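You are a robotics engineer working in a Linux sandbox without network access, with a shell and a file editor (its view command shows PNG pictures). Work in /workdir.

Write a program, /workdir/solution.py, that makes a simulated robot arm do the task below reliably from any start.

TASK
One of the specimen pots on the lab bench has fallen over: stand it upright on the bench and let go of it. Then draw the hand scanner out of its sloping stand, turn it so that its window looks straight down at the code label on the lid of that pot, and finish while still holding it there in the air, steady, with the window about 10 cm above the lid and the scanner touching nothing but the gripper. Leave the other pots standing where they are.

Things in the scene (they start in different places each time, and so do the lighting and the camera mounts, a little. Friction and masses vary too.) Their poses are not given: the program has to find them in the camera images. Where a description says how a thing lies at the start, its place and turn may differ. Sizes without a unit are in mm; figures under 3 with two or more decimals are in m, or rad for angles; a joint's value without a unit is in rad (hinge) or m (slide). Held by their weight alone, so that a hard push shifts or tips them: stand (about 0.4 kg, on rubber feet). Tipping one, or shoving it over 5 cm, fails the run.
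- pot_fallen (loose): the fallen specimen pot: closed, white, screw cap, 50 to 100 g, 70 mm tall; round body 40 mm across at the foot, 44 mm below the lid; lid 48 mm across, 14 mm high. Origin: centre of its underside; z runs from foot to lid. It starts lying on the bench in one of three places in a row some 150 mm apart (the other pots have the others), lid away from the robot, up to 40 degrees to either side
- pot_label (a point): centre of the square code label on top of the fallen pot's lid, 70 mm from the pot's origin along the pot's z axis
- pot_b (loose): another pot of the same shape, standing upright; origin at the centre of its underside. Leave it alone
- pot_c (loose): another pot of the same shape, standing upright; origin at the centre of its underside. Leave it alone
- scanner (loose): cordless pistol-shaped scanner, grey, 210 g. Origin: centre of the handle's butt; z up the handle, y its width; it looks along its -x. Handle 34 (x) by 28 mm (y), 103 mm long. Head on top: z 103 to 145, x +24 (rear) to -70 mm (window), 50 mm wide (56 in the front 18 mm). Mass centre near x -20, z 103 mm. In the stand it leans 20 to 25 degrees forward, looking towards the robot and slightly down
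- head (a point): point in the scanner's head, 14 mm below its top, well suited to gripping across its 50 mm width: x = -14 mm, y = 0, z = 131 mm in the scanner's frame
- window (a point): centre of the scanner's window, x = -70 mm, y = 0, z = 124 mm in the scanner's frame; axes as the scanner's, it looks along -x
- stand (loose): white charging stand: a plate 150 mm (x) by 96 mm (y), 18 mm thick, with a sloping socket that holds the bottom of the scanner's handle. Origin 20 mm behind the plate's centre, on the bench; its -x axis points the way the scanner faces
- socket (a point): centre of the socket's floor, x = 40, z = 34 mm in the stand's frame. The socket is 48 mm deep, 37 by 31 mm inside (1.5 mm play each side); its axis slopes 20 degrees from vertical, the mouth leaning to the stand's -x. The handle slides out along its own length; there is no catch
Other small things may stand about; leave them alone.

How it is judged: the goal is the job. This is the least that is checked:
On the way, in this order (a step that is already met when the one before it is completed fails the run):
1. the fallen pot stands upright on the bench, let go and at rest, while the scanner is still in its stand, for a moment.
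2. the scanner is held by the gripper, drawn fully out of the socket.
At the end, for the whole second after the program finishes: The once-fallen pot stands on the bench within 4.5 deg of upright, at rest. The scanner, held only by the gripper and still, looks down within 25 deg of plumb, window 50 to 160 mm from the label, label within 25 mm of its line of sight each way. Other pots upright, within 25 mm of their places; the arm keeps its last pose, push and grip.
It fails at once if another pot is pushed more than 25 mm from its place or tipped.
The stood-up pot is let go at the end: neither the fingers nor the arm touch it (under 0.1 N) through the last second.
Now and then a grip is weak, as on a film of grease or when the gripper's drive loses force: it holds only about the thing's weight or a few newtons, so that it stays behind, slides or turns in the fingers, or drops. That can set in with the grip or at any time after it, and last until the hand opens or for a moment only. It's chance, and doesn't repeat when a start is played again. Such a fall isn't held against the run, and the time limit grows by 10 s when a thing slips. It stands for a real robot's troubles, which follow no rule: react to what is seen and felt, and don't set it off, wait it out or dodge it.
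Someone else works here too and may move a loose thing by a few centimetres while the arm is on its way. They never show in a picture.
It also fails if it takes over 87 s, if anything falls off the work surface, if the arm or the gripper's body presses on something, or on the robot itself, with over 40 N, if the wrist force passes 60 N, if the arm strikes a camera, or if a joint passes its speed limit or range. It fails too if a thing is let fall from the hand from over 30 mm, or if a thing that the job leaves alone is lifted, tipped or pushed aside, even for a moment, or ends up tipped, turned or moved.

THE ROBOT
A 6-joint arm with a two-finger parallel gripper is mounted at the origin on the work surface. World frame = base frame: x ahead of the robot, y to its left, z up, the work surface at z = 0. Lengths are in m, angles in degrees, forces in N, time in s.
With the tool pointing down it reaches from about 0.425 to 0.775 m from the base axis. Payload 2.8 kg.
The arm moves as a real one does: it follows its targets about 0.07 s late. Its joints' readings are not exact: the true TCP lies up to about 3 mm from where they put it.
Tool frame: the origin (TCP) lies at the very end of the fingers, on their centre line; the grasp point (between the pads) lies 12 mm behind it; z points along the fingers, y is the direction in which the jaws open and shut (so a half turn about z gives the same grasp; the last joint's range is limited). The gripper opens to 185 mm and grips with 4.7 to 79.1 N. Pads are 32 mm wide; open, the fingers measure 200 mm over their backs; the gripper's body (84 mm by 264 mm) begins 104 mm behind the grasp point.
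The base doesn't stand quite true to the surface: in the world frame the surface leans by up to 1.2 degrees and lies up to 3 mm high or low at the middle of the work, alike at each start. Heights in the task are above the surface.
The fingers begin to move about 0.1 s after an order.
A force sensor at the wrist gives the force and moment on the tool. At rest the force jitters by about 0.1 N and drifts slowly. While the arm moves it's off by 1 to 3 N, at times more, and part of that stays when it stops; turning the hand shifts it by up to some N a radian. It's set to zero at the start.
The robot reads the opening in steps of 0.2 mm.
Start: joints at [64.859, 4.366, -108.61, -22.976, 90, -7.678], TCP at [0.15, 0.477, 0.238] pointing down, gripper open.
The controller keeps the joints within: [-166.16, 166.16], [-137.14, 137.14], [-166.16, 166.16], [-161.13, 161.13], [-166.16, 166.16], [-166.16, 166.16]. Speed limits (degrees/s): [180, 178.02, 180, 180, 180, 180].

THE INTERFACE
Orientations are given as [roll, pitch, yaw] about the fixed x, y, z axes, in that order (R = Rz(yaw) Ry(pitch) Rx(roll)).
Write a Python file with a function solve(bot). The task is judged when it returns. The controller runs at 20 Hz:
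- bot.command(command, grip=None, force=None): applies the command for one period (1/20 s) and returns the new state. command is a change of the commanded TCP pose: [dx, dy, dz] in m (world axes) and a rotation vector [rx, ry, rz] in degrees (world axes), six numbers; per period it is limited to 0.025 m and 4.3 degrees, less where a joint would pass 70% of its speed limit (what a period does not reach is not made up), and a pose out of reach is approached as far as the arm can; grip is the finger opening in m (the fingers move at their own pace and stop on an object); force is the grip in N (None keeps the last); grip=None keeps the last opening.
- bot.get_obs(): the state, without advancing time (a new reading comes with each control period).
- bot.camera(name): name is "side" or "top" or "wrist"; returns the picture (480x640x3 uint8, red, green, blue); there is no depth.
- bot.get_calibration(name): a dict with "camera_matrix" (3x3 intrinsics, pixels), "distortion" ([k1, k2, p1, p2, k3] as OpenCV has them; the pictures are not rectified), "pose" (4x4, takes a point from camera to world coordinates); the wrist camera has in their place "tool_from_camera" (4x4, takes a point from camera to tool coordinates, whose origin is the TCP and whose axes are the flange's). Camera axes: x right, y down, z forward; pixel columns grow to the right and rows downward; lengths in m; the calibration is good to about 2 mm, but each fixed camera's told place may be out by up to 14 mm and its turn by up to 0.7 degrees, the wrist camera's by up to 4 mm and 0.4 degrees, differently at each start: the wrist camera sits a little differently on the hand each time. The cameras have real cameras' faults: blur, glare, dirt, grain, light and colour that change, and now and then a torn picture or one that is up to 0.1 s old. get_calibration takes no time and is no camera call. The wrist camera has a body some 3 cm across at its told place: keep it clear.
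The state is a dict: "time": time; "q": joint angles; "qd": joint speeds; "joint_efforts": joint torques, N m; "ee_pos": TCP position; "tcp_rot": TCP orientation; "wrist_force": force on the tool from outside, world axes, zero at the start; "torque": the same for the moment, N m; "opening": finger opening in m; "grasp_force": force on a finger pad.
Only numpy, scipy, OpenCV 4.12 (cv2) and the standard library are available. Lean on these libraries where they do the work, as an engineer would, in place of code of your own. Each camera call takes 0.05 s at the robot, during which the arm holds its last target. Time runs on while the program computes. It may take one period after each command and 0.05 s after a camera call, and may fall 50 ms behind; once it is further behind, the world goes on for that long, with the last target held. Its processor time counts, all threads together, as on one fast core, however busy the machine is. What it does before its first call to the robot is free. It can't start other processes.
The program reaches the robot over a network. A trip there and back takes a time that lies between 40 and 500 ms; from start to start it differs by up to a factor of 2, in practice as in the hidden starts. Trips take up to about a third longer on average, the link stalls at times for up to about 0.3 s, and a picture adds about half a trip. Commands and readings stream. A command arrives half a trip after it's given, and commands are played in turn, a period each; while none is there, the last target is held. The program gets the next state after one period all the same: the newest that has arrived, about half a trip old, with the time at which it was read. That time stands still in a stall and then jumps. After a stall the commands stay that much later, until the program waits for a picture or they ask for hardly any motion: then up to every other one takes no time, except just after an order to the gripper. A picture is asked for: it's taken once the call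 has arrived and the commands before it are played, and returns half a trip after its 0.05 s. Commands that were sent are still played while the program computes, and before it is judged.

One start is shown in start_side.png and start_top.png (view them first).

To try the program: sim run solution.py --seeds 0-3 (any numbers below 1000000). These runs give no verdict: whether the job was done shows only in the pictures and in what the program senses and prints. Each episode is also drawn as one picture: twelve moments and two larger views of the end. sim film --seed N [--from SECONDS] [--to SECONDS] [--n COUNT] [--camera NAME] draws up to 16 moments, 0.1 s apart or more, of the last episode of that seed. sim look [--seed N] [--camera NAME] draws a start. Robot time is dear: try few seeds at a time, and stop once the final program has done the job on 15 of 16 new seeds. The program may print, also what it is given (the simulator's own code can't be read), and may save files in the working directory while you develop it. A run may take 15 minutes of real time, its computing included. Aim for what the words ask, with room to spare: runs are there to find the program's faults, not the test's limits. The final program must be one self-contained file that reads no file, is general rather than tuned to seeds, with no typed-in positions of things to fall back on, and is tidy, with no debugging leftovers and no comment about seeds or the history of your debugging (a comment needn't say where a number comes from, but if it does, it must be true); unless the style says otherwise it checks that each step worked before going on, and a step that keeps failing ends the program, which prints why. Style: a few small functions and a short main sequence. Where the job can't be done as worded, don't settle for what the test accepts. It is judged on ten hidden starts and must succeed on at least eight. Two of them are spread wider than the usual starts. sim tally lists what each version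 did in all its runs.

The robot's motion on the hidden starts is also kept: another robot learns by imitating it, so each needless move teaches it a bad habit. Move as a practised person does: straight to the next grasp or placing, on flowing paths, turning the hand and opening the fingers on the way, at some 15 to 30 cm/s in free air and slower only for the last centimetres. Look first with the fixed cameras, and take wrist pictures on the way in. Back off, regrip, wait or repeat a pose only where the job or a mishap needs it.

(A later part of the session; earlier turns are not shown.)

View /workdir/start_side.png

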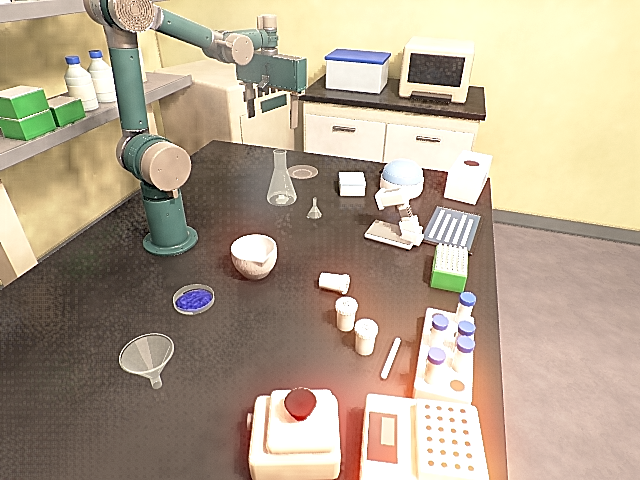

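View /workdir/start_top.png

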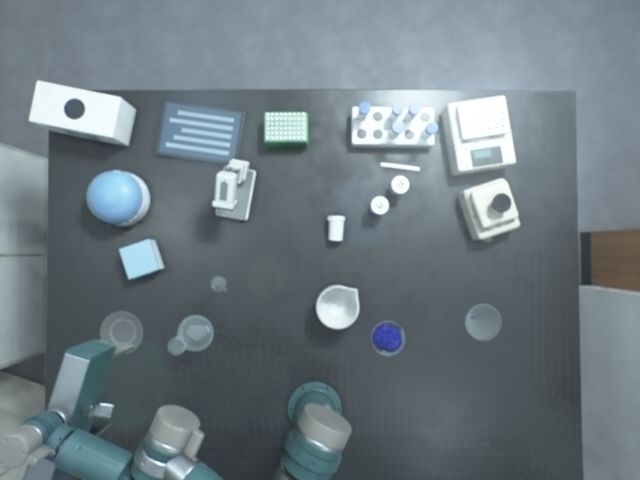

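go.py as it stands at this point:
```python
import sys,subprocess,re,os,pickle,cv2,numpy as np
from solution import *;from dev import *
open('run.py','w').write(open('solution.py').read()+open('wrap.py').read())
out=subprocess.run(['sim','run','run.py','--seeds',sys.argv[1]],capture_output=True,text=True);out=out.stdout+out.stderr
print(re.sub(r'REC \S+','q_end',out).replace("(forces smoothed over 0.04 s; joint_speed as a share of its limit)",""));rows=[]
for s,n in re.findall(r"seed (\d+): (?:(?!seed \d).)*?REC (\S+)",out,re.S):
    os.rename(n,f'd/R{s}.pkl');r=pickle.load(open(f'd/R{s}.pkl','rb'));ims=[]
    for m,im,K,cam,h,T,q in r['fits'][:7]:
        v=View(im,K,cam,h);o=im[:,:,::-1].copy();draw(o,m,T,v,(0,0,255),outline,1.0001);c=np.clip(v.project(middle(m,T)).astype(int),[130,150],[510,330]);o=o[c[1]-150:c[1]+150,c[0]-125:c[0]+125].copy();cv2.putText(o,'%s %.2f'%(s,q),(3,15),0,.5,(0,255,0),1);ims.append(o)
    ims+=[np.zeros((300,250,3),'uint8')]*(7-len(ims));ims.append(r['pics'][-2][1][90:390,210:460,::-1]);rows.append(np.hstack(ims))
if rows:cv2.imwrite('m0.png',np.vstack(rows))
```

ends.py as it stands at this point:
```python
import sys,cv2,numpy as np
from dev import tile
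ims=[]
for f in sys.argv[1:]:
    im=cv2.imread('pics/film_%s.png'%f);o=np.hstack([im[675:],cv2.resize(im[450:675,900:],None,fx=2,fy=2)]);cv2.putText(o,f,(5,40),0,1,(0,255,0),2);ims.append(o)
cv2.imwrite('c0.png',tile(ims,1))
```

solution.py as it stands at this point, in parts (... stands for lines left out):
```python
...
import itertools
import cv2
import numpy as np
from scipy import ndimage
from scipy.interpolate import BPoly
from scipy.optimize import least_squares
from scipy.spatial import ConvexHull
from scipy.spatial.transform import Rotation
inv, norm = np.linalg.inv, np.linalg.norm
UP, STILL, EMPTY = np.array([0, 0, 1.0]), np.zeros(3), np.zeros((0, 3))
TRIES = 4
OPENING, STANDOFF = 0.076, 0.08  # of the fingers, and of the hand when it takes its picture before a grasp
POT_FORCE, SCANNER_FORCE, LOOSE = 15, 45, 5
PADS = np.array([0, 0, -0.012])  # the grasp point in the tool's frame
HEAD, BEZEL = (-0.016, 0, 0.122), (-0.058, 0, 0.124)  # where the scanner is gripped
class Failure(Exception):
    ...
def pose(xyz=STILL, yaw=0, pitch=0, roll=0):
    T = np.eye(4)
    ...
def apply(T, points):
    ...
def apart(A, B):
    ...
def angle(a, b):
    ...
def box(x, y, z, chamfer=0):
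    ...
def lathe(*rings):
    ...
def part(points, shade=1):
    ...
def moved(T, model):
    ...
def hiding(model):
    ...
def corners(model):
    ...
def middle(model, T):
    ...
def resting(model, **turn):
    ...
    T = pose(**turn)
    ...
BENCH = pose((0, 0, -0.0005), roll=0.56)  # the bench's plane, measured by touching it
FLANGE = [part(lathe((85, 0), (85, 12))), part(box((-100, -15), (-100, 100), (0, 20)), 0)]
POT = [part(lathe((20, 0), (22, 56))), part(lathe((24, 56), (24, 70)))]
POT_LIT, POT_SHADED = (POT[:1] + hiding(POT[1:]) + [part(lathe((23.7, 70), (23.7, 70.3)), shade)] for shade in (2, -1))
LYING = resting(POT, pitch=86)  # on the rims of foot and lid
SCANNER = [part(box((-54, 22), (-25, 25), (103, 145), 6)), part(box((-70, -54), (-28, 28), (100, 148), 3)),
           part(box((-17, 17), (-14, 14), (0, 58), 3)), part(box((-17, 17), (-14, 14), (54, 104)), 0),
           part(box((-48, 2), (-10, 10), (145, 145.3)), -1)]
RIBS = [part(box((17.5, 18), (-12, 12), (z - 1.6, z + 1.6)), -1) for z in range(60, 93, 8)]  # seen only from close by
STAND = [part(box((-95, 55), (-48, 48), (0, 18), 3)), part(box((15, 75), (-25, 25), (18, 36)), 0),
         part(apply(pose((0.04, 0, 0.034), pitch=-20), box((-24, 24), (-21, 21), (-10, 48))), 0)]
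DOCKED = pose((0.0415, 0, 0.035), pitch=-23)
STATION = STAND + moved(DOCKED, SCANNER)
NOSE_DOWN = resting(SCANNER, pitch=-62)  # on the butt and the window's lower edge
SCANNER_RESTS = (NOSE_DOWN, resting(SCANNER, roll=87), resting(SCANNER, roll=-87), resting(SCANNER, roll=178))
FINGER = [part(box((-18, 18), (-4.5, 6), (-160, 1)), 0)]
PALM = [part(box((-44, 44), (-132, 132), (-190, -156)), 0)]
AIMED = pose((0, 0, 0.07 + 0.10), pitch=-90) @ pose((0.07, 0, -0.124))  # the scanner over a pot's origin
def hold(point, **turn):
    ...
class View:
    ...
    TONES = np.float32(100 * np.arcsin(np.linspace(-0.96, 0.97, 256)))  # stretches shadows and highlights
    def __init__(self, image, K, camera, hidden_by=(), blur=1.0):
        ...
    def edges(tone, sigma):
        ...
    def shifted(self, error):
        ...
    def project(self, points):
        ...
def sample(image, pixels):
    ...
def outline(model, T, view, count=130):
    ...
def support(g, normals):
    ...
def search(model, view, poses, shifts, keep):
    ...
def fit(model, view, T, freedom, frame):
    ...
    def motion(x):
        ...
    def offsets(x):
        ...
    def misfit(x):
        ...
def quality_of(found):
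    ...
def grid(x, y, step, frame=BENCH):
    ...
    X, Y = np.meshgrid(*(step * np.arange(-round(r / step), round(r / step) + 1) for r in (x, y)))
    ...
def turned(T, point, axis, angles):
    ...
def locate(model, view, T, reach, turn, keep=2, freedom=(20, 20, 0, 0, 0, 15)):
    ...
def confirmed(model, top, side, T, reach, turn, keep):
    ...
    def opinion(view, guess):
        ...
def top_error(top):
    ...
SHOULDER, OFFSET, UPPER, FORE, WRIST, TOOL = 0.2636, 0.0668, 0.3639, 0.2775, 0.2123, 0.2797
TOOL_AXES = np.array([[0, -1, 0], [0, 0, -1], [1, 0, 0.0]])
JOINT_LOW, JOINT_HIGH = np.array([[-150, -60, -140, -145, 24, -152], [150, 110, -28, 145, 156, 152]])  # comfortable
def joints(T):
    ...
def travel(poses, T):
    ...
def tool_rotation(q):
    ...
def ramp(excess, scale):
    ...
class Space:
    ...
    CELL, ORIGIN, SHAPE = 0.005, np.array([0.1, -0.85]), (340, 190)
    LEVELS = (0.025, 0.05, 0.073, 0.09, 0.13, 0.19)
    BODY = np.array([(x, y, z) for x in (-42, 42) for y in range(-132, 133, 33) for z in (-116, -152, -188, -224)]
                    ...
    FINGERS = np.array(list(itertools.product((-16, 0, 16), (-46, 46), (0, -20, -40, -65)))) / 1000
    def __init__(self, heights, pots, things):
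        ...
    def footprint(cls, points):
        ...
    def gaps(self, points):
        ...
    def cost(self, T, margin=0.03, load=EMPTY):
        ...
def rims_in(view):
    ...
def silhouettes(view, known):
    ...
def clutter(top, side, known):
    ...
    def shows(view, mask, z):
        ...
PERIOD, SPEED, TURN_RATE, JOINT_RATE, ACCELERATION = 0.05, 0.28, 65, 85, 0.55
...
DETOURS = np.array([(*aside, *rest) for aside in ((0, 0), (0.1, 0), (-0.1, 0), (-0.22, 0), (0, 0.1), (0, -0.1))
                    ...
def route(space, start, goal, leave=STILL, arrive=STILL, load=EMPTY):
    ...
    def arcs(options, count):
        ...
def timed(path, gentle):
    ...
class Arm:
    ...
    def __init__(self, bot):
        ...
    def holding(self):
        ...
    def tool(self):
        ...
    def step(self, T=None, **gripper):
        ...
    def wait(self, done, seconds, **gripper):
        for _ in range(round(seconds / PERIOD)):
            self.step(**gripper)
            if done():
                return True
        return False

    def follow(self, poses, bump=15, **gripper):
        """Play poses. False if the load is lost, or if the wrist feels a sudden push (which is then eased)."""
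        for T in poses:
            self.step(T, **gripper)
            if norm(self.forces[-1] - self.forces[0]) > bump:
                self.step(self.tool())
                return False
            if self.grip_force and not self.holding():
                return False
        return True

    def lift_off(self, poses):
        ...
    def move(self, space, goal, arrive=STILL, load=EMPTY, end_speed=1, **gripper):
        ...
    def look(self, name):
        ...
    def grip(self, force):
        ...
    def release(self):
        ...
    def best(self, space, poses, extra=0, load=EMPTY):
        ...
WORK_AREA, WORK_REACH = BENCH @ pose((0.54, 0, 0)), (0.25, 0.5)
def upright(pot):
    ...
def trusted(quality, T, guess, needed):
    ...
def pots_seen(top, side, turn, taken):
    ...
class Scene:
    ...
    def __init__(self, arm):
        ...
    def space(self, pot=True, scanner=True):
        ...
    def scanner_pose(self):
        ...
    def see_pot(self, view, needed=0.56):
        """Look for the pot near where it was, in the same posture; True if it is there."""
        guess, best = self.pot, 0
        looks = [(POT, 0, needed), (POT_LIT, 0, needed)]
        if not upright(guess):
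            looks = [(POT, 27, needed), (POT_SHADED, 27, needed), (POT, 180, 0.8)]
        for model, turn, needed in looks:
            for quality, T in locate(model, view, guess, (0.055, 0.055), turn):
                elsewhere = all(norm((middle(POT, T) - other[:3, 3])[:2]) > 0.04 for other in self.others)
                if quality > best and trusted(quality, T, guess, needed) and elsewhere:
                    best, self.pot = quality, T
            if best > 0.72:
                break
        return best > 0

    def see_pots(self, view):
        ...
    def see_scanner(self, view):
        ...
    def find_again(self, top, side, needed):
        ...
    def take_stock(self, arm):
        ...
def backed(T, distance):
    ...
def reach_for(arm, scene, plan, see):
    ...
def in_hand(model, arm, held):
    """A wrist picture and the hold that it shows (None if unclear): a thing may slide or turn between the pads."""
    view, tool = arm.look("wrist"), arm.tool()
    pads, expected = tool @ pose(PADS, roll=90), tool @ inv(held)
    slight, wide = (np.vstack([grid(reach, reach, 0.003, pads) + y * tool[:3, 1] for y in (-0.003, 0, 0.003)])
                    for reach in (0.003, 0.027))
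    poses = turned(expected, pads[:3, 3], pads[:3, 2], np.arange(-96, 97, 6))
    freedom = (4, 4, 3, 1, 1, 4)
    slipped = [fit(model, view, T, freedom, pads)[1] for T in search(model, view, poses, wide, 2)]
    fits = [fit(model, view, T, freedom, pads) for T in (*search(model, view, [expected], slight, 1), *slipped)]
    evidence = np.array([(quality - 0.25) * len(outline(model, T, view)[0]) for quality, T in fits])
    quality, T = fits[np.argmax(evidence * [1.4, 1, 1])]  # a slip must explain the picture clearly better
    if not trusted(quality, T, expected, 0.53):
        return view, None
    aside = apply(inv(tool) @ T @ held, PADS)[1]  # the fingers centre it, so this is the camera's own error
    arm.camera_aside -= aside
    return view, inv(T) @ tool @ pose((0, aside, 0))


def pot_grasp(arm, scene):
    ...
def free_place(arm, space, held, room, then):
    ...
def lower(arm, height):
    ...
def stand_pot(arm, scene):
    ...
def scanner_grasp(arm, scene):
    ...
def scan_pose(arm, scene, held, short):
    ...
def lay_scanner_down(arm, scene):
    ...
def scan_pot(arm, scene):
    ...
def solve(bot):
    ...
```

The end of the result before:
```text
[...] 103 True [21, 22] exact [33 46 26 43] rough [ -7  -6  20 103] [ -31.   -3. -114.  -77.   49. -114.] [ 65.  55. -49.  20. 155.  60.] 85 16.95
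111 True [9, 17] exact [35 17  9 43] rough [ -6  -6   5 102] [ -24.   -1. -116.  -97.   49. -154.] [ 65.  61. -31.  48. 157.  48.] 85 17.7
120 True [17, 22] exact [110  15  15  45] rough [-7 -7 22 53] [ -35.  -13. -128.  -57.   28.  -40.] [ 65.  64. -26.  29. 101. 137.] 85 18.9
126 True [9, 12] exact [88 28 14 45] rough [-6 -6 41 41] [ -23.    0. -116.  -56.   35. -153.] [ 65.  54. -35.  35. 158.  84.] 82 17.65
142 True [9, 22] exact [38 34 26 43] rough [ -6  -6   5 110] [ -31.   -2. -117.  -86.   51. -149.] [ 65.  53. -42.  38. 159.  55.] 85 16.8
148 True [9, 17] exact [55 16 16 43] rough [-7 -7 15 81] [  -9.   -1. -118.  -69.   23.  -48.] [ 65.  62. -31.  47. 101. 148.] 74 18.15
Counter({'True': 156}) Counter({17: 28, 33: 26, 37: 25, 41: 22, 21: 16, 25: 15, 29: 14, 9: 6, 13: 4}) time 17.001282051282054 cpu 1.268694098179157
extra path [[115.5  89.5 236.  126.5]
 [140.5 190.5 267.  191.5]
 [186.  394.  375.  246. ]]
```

```bash
cd /workdir && awk 'length>120{print FILENAME": "FNR}' solution.py; md5sum solution.py; python3 go.py 105 | grep -v "other"; sim film --seed 105 --from 6 --to 14 --n 8
```

```bash
cd /workdir && sim run solution.py --seeds 108-112 | sed 's/(forces smoothed.*limit)//'
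```

```text
5cb731d8feffb3e4b31b70d3713ecf89  solution.py
seed 105: ran (27.22 s, 2.68 s of it while the program computed)
  peaks : {'wrist_N': 11.06, 'joint_speed': 0.43}; upsets: ['pot_fallen was moved 29 mm at 4.9 s']
  printed:
      1.5 pot_grasp at [-4.  0. 28.] fgap=61 bgap=3
      6.2 locate POT q=[0.95, 0.43] shift=[24. 12.  0.] turn=1.2
      6.2 pot_grasp at [-4.  0. 59.] fgap=54 bgap=-10
      7.8 grip True open=47.7 F=15.0 lean=9
     11.9 in_hand POT cam=-4.0 q=0.65 d=[ 0.5 -0.  -0.7] rot=[-0.2 -0.8 -1.9]
     13.0 follow STOP left=7.0mm dF=[-0.6  0.6  8.4] open=47.7 F=15.0
     13.7 locate POT q=[0.82, 0.24] shift=[-1.  0.  0.] turn=4.2
     18.1 locate STATION q=[0.55, 0.4] shift=[0. 4. 0.] turn=0.0
     19.7 grip True open=49.7 F=44.8 lean=22
     23.6 in_hand SCANNER cam=-4.1 q=0.74 d=[ 0.5  0.  -3.4] rot=[ 0.5  0.3 -0.2]
     23.6 locate POT q=[0.96, 0.35] shift=[-1. -1. -0.] turn=0.4
     25.4 in_hand SCANNER cam=-4.2 q=0.74 d=[-0.1  0.   0.3] rot=[ 0.   0.  -0.1]
     25.6 locate side q=0.93 [-1.  1.]
    Done: the pot stands and the scanner is held over its label.
    q_end [ -32.   12. -129.  -54.   45.   86.]
seed 105 drawn, picture: /workdir/pics/film_88_105.png
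1 run

picture: /workdir/pics/part_4_105.png
```

```text
seed 108: ran (26.22 s, 3.23 s of it while the program computed)
  peaks : {'wrist_N': 6.58, 'joint_speed': 0.4}; upsets: ['pot_fallen was moved 27 mm at 4.7 s']
  printed:
    Done: the pot stands and the scanner is held over its label.
seed 109: ran (23.01 s, 1.84 s of it while the program computed)
  peaks : {'wrist_N': 9.54, 'joint_speed': 0.45}
  printed:
    Done: the pot stands and the scanner is held over its label.
seed 110: ran (24.7 s, 2.67 s of it while the program computed)
  peaks : {'wrist_N': 10.52, 'joint_speed': 0.43}
  printed:
    Done: the pot stands and the scanner is held over its label.
seed 111: ran (24.16 s, 2.58 s of it while the program computed)
  peaks : {'wrist_N': 9.2, 'joint_speed': 0.46}
  printed:
    Done: the pot stands and the scanner is held over its label.
seed 112: ran (25.31 s, 2.0 s of it while the program computed)
  peaks : {'wrist_N': 7.82, 'joint_speed': 0.48}
  printed:
    Done: the pot stands and the scanner is held over its label.
seed 108 drawn, picture: /workdir/pics/film_93_108.png
seed 109 drawn, picture: /workdir/pics/film_93_109.png
seed 110 drawn, picture: /workdir/pics/film_93_110.png
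seed 111 drawn, picture: /workdir/pics/film_93_111.png
seed 112 drawn, picture: /workdir/pics/film_93_112.png
5 run
```

View /workdir/pics/part_4_105.png

```bash
cd /workdir && python3 ends.py 93_108 93_109 93_110 93_111 93_112
```

View /workdir/c0.png

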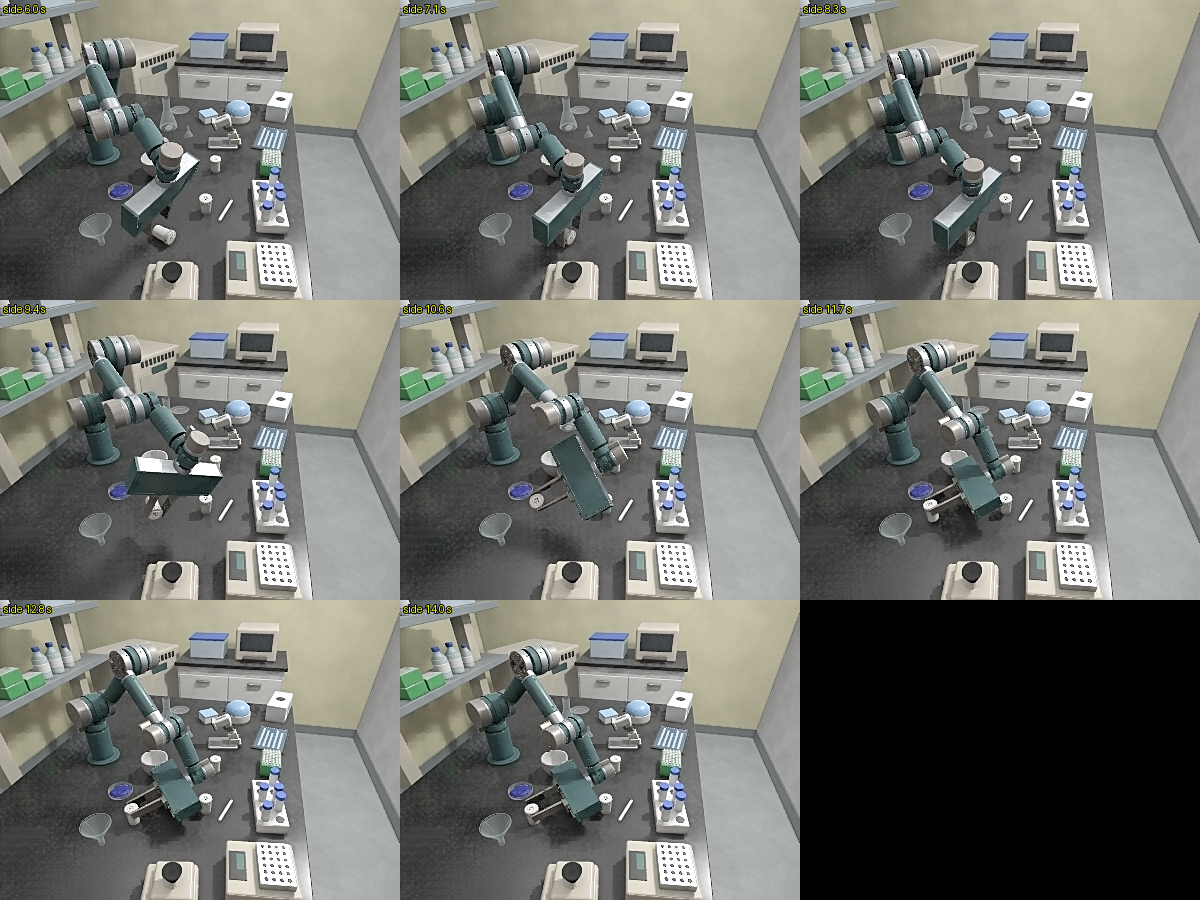

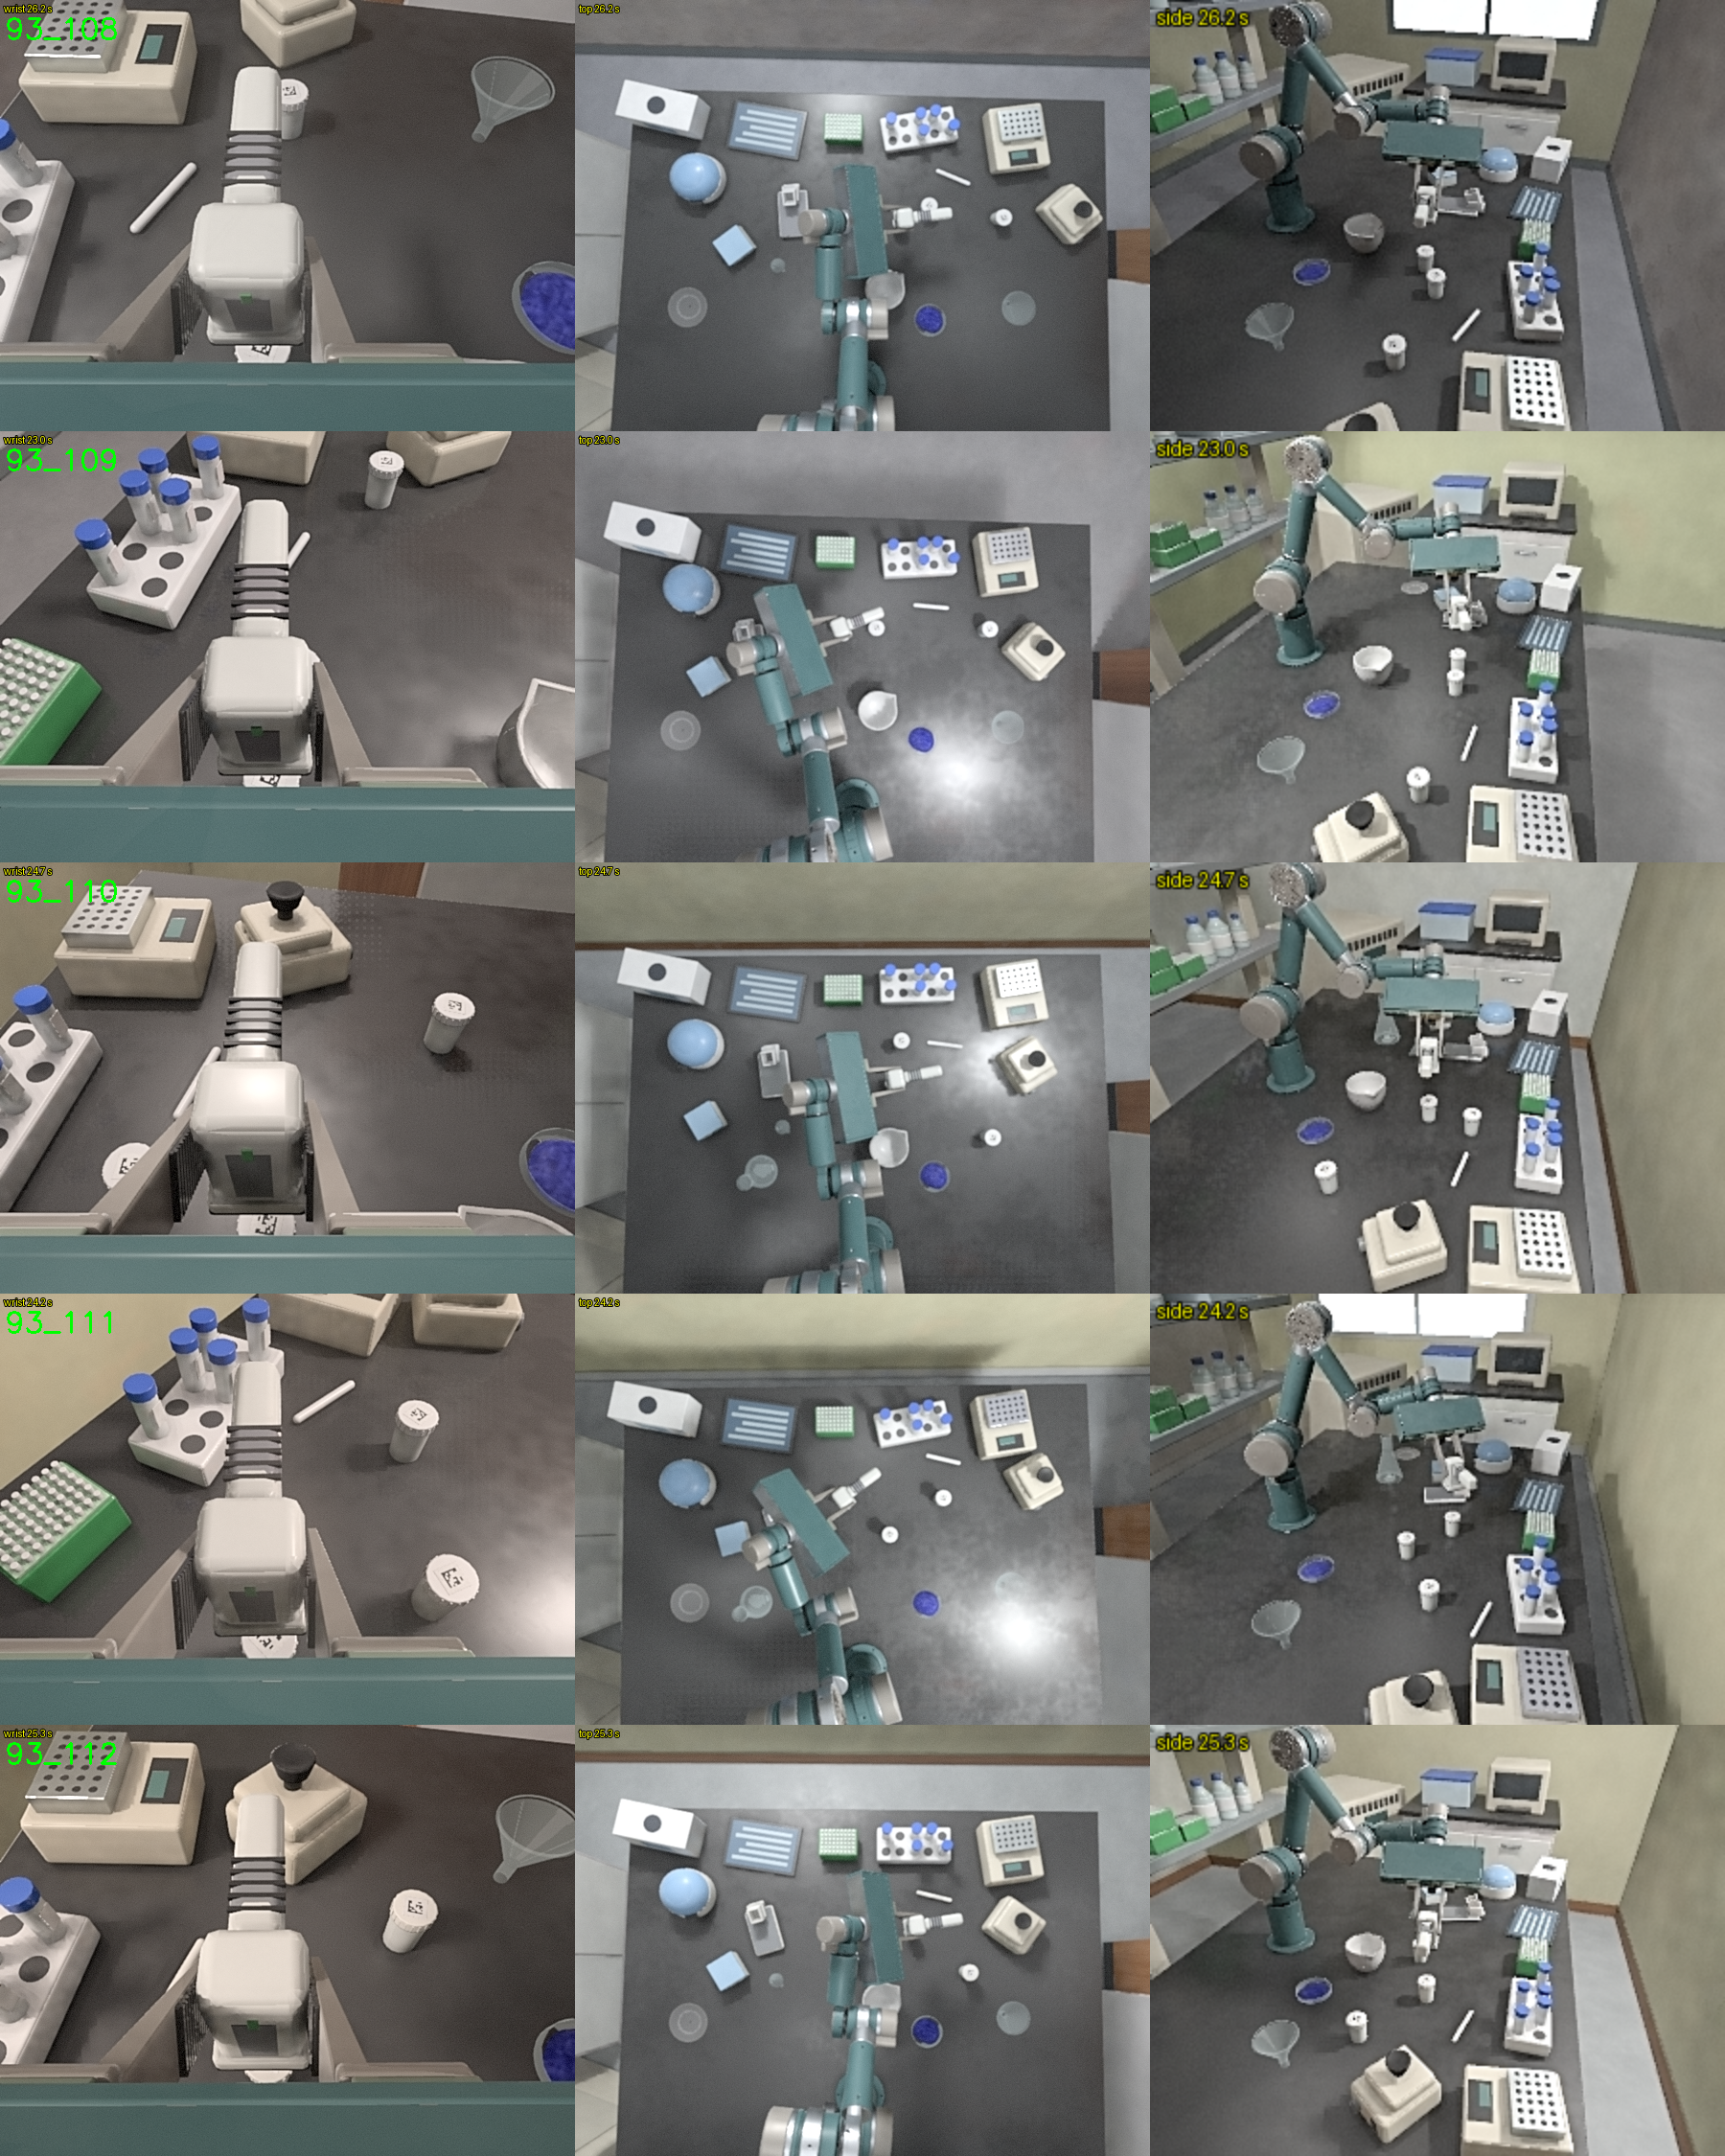

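```bash
cd /workdir && python3 go.py 109 "(1,22,.012,5)" | grep -v "other\|pot_grasp"; python3 go.py 111 "(2,42,.012,5)" | grep -v "other\|pot_grasp"
```

```text
seed 109: ran (41.6 s, 7.92 s of it while the program computed)
  peaks : {'wrist_N': 17.92, 'joint_speed': 0.46}
  printed:
      5.1 locate POT q=[0.89, 0.32] shift=[-3. -7. -0.] turn=0.4
      6.7 grip True open=47.7 F=15.0 lean=37
      8.1 INJECT [0.558 0.077 0.07 ]
      8.9 follow STOP left=13.6mm dF=[0.8 0.2 0.3] open=14.6 F=0.0
      9.7 take_stock
     20.1  -> [0.54  0.03  0.022] [-0.81  0.58  0.08] None
     23.5 locate POT q=[0.46, 0.4] shift=[ 3. -3. -0.] turn=2.0
     23.5 locate POT q=[0.53, 0.41] shift=[-9.  9.  0.] turn=3.4
     23.6 locate POT q=[0.67, 0.49] shift=[0. 0. 0.] turn=180.0
     25.2 grip True open=39.8 F=14.9 lean=21
     28.3 in_hand None
     28.7 follow STOP left=21.1mm dF=[-1.1 -3.2 12.6] open=39.8 F=15.1
     29.4 locate POT q=[0.37, 0.22] shift=[ 8. 26.  0.] turn=1.6
     29.4 locate POT q=[0.27, 0.25] shift=[6. 1. 0.] turn=41.7
     29.5 locate POT q=[0.47, 0.29] shift=[ 9. -1. -0.] turn=4.0
     29.5 locate POT q=[0.44, 0.27] shift=[ 7. -1. -0.] turn=9.2
     33.1 locate STATION q=[0.83, 0.52] shift=[-0. -8. -1.] turn=0.7
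     34.7 grip True open=50.3 F=44.7 lean=22
     37.9 in_hand SCANNER cam=-5.7 q=0.45 d=[ 1.   0.  -1.2] rot=[0.7 0.2 0.4]
     37.9 locate POT q=[0.41, 0.34] shift=[-15.   3.   0.] turn=2.0
     37.9 locate POT q=[0.25, 0.23] shift=[-11.   0.   0.] turn=0.0
     39.7 in_hand SCANNER cam=-5.7 q=0.71 d=[ 0.1  0.  -0.4] rot=[ 0.6 -0.2 -0.1]
     39.9 locate side q=0.86 [-2.  3.]
    Done: the pot stands and the scanner is held over its label.
    q_end [  26.   28. -110.  -58.   46.   77.]
seed 109 drawn, picture: /workdir/pics/film_94_109.png
1 run

seed 111: ran (27.26 s, 5.91 s of it while the program computed)
  peaks : {'wrist_N': 9.02, 'joint_speed': 0.46}
  printed:
      5.4 locate POT q=[0.9, 0.3] shift=[-2. -0. -0.] turn=1.4
      7.1 grip True open=47.7 F=15.0 lean=33
     10.7 in_hand POT cam=-1.8 q=0.91 d=[-0.5  0.   1. ] rot=[-0.3 -0.9 -1.2]
     12.0 follow STOP left=6.2mm dF=[-1.5  0.1  6. ] open=47.7 F=15.0
     12.6 locate POT q=[0.93, 0.26] shift=[ 1. -1. -0.] turn=0.7
     15.9 locate STATION q=[0.6, 0.28] shift=[-4.  0.  0.] turn=0.0
     17.6 grip True open=49.7 F=44.8 lean=22
     19.8 INJECT [0.545 0.177 0.234]
     20.2 follow held open=61.5 F=0.0
     20.8 in_hand SCANNER cam=3.5 q=0.27 d=[ -7.1   2.2 -27.3] rot=[ 1.3 85.3  7.8]
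     21.5 take_stock
     25.5  -> [0.544 0.038 0.035] [-0.   -0.01  1.  ] [[-0.22, 0.05, -0.98, 0.71], [-0.98, -0.02, 0.21, -0.04], [-0.01, 1.0, 0.05, 0.02]]
    Stopped: there is no room for the hand
    q_end [  27.   27. -120.  -74.   47.   66.]
seed 111 drawn, picture: /workdir/pics/film_95_111.png
1 run
```

View /workdir/pics/film_94_109.png

View /workdir/pics/film_95_111.png

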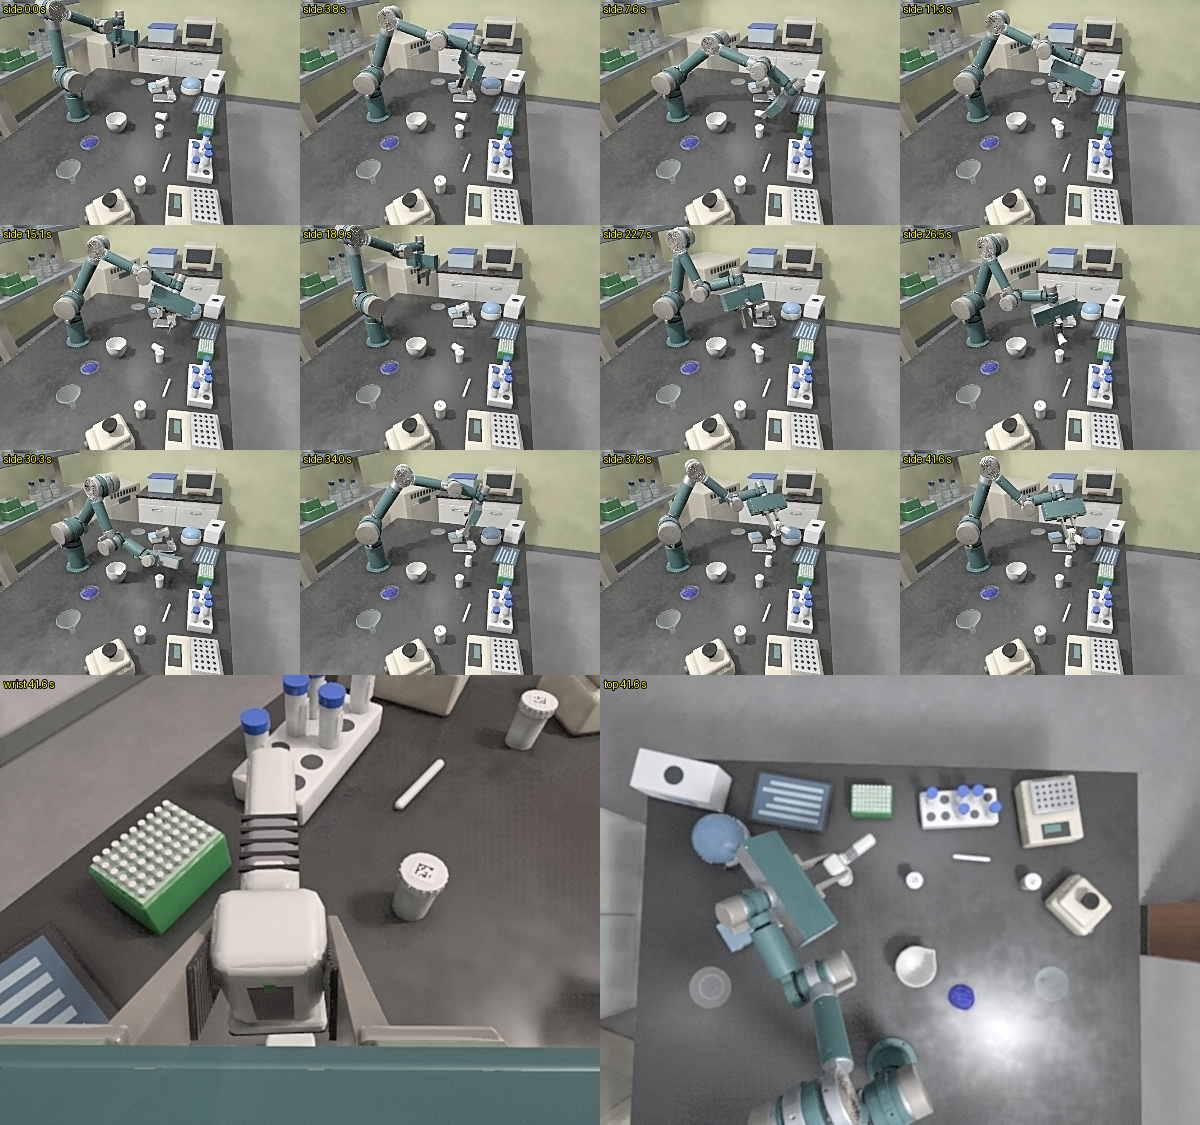

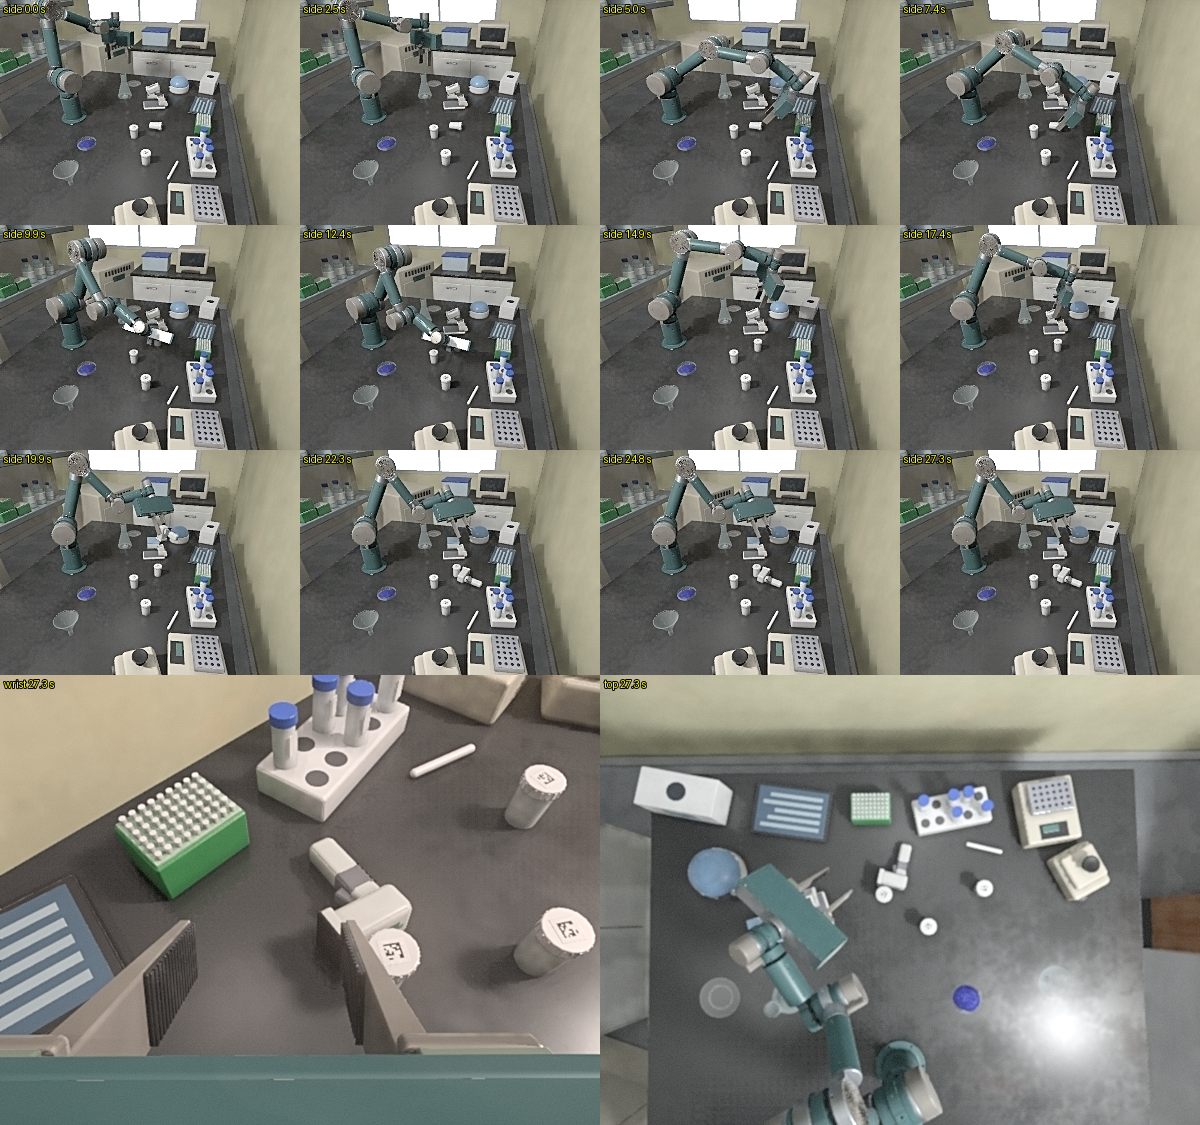

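```bash
cd /workdir && export OMP_NUM_THREADS=1 OPENBLAS_NUM_THREADS=1; cat > t13.py <<'E'
import pickle,glob
from solution import *
for f in sorted(glob.glob('d/R*.pkl')):
    r=pickle.load(open(f,'rb'))
    for m,im,K,cam,h,T,q in r.get('fits',[]):
        if len(m)<4 and abs(T[2,2])<.2 and T[2,3]<.035:
            v=View(im,K,cam,h,1.5);F=turned(T,middle(POT,T),UP,[180])[0]
            a=[locate(M,v,G,(.03,.03),27)[0][0] for G in (T,F) for M in (POT,POT_SHADED)]
            print(f,np.round(a,2),'margin %.2f'%(max(a[:2])-a[2]))
E
python3 t13.py; python3 - <<'E'
import pickle,glob,numpy as np
o=[]
for f in sorted(glob.glob('/workdir/d/R*.pkl')):
    L=pickle.load(open(f,'rb'))['log'];x=[l['opening'] for l in L if 14<l['grasp_force']<16]
    if x:o.append(round(np.median(x)*1e3,1))
print(sorted(o))
E
```

```text
d/R0.pkl [0.78 0.78 0.35 0.41] margin 0.43
d/R1.pkl [0.87 0.79 0.39 0.51] margin 0.47
d/R10.pkl [0.62 0.75 0.4  0.35] margin 0.35
d/R105.pkl [0.95 0.68 0.63 0.53] margin 0.32
d/R109.pkl [0.89 0.8  0.46 0.44] margin 0.42
d/R109.pkl [0.6  0.54 0.93 0.72] margin -0.33
d/R109.pkl [0.93 0.72 0.48 0.53] margin 0.46
d/R11.pkl [0.92 0.83 0.51 0.42] margin 0.41
d/R111.pkl [0.9  0.81 0.48 0.42] margin 0.42
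d/R12.pkl [0.93 0.82 0.55 0.47] margin 0.38
d/R13.pkl [0.93 0.7  0.58 0.47] margin 0.35
d/R14.pkl [0.92 0.56 0.42 0.42] margin 0.49
d/R15.pkl [0.9  0.56 0.5  0.42] margin 0.40
d/R15.pkl [0.92 0.63 0.53 0.44] margin 0.39
d/R16.pkl [0.9  0.76 0.54 0.47] margin 0.36
d/R17.pkl [0.83 0.77 0.42 0.39] margin 0.41
d/R18.pkl [0.84 0.78 0.45 0.4 ] margin 0.39
d/R19.pkl [0.93 0.8  0.59 0.48] margin 0.35
d/R2.pkl [0.9  0.61 0.51 0.43] margin 0.39
d/R20.pkl [0.85 0.79 0.38 0.5 ] margin 0.47
d/R21.pkl [0.92 0.76 0.58 0.5 ] margin 0.34
d/R22.pkl [0.93 0.63 0.52 0.49] margin 0.41
d/R23.pkl [0.8  0.51 0.5  0.43] margin 0.29
d/R24.pkl [0.76 0.48 0.45 0.34] margin 0.31
d/R25.pkl [0.93 0.6  0.47 0.42] margin 0.46
d/R26.pkl [0.79 0.8  0.45 0.4 ] margin 0.34
d/R27.pkl [0.93 0.59 0.41 0.41] margin 0.52
d/R28.pkl [0.84 0.62 0.49 0.44] margin 0.35
d/R29.pkl [0.87 0.56 0.43 0.41] margin 0.44
d/R3.pkl [0.94 0.64 0.52 0.46] margin 0.41
d/R30.pkl [0.9  0.71 0.48 0.45] margin 0.42
d/R31.pkl [0.91 0.83 0.57 0.49] margin 0.35
d/R32.pkl [0.92 0.81 0.53 0.45] margin 0.39
d/R33.pkl [0.61 0.64 0.5  0.39] margin 0.15
d/R33.pkl [0.61 0.65 0.5  0.38] margin 0.15
d/R34.pkl [0.89 0.55 0.43 0.43] margin 0.46
d/R4.pkl [0.85 0.77 0.52 0.45] margin 0.33
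d/R5.pkl [0.79 0.73 0.42 0.42] margin 0.37
d/R6.pkl [0.28 0.5  0.36 0.31] margin 0.14
d/R6.pkl [0.39 0.43 0.39 0.31] margin 0.04
d/R6.pkl [0.38 0.51 0.34 0.36] margin 0.17
d/R6.pkl [0.38 0.33 0.36 0.29] margin 0.01
d/R7.pkl [0.94 0.64 0.53 0.44] margin 0.42
d/R8.pkl [0.77 0.78 0.37 0.36] margin 0.41
d/R9.pkl [0.86 0.73 0.51 0.48] margin 0.35
[np.float64(39.8), np.float64(41.9), np.float64(42.3), np.float64(47.5), np.float64(47.7), np.float64(47.7), np.float64(47.7), np.float64(47.7), np.float64(47.7), np.float64(47.7), np.float64(47.7), np.float64(47.7), np.float64(47.7), np.float64(47.7), np.float64(47.7), np.float64(47.7), np.float64(47.7), np.float64(47.7), np.float64(47.7), np.float64(47.7), np.float64(47.7), np.float64(47.7), np.float64(47.7), np.float64(47.7), np.float64(47.7), np.float64(47.7), np.float64(47.7), np.float64(47.7), np.float64(47.7), np.float64(47.7), np.float64(47.7), np.float64(47.7), np.float64(47.7), np.float64(47.7), np.float64(47.7), np.float64(47.7), np.float64(47.7), np.float64(47.7)]
```

```bash
cd /workdir && export OMP_NUM_THREADS=1 OPENBLAS_NUM_THREADS=1; python3 - <<'E'
s=open('solution.py').read()
def rep(a,b):
    global s
    assert s.count(a)==1,a
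    s=s.replace(a,b)
rep('''        looks = [(POT, 0, needed), (POT_LIT, 0, needed)]
        if not upright(guess):
            looks = [(POT, 27, needed), (POT_SHADED, 27, needed), (POT, 180, 0.8)]
        for model, turn, needed in looks:
            for quality, T in locate(model, view, guess, (0.055, 0.055), turn):
''','''        looks = [(POT, guess, 0, needed), (POT_LIT, guess, 0, needed)]
        if not upright(guess):
            swapped = turned(guess, middle(POT, guess), BENCH[:3, 2], [180])[0]
            looks = [(POT, guess, 27, needed), (POT_SHADED, guess, 27, needed),
                     (POT, swapped, 27, 0.68), (POT, guess, 180, 0.8)]
        for model, start, turn, needed in looks:
            for quality, T in locate(model, view, start, (0.055, 0.055), turn):
''')
rep('''        return False
    aside = apply(inv(arm.target), middle''','''        return False
    if apply(inv(scene.pot) @ arm.target, PADS)[2] > 0.045 and arm.state["opening"] < 0.045:
        return False  # the pads were meant for the lid but feel the narrower body
    aside = apply(inv(arm.target), middle''')
rep("    if not trusted(quality, T, expected, 0.53):","    if not arm.holding() or not trusted(quality, T, expected, 0.53):")
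open('solution.py','w').write(s)
E
awk 'length>120{print FILENAME": "FNR}' solution.py; md5sum solution.py; python3 go.py 109 "(1,22,.012,5)" | grep -v "other\|pot_grasp"
```

```text
ca5cb8fa572fdc2d7a59454213878d7a  solution.py
seed 109: ran (42.61 s, 7.22 s of it while the program computed)
  peaks : {'wrist_N': 11.73, 'joint_speed': 0.45}
  printed:
      5.7 locate POT q=[0.89, 0.3] shift=[-3. -7. -0.] turn=0.4
      7.3 grip True open=47.7 F=15.0 lean=37
      8.6 INJECT [0.559 0.075 0.072]
      9.4 follow STOP left=13.8mm dF=[-0. -0.  0.] open=17.8 F=0.0
     10.1 take_stock
     19.6  -> [0.542 0.029 0.022] [ 0.81 -0.58  0.06] None
     23.2 locate POT q=[0.9, 0.29] shift=[-5. -7. -0.] turn=0.2
     24.9 grip True open=42.3 F=14.9 lean=21
     28.2 in_hand POT cam=-5.0 q=0.80 d=[-0.4  0.  -0. ] rot=[-0.2 -1.6 -1.8]
     29.3 follow STOP left=8.7mm dF=[-2.6  0.8 12.2] open=42.1 F=14.6
     30.1 locate POT q=[0.66, 0.18] shift=[-1. -3. -0.] turn=0.6
     30.1 locate POT q=[0.63, 0.24] shift=[-0. -2. -0.] turn=1.5
     33.9 locate STATION q=[0.84, 0.5] shift=[-1. -3. -2.] turn=0.7
     35.5 grip True open=49.7 F=45.0 lean=22
     38.9 in_hand SCANNER cam=-4.9 q=0.70 d=[ 0.8 -0.  -1.8] rot=[-0.3  0.3 -0.3]
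     38.9 locate POT q=[0.69, 0.31] shift=[0. 0. 0.] turn=5.5
     38.9 locate POT q=[0.79, 0.0] shift=[0. 1. 0.] turn=0.1
     40.7 in_hand SCANNER cam=-4.8 q=0.73 d=[ 0.1 -0.  -0.1] rot=[-0.1 -0.1 -0.1]
     40.9 locate side q=0.95 [5. 3.]
    Done: the pot stands and the scanner is held over its label.
    q_end [  10.    9. -129.  -47.   45.   90.]
seed 109 drawn, picture: /workdir/pics/film_96_109.png
1 run
```

```bash
cd /workdir && sim run solution.py --seeds 200-205 | sed 's/(forces smoothed.*limit)//'
```

View /workdir/pics/film_96_109.png

```text
seed 200: ran (24.73 s, 2.7 s of it while the program computed)
  peaks : {'wrist_N': 17.32, 'joint_speed': 0.47}
  printed:
    Done: the pot stands and the scanner is held over its label.
seed 201: ran (26.57 s, 2.44 s of it while the program computed)
  peaks : {'wrist_N': 8.35, 'joint_speed': 0.47}
  printed:
    Done: the pot stands and the scanner is held over its label.
seed 202: ran (27.66 s, 2.98 s of it while the program computed)
  peaks : {'wrist_N': 7.36, 'joint_speed': 0.43}
  printed:
    Done: the pot stands and the scanner is held over its label.
seed 203: ran (25.61 s, 2.6 s of it while the program computed)
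  peaks : {'wrist_N': 9.35, 'joint_speed': 0.46}; upsets: ['pot_fallen was moved 23 mm at 4.8 s']
  printed:
    Done: the pot stands and the scanner is held over its label.
seed 204: ran (24.63 s, 2.53 s of it while the program computed)
  peaks : {'wrist_N': 6.89, 'joint_speed': 0.37}
  printed:
    Done: the pot stands and the scanner is held over its label.
seed 205: ran (25.61 s, 2.23 s of it while the program computed)
  peaks : {'wrist_N': 8.55, 'joint_speed': 0.38}; upsets: ['pot_fallen was moved 21 mm at 3.6 s']
  printed:
    Done: the pot stands and the scanner is held over its label.
seed 200 drawn, picture: /workdir/pics/film_102_200.png
seed 201 drawn, picture: /workdir/pics/film_102_201.png
seed 202 drawn, picture: /workdir/pics/film_102_202.png
seed 203 drawn, picture: /workdir/pics/film_102_203.png
seed 204 drawn, picture: /workdir/pics/film_102_204.png
seed 205 drawn, picture: /workdir/pics/film_102_205.png
6 run
```

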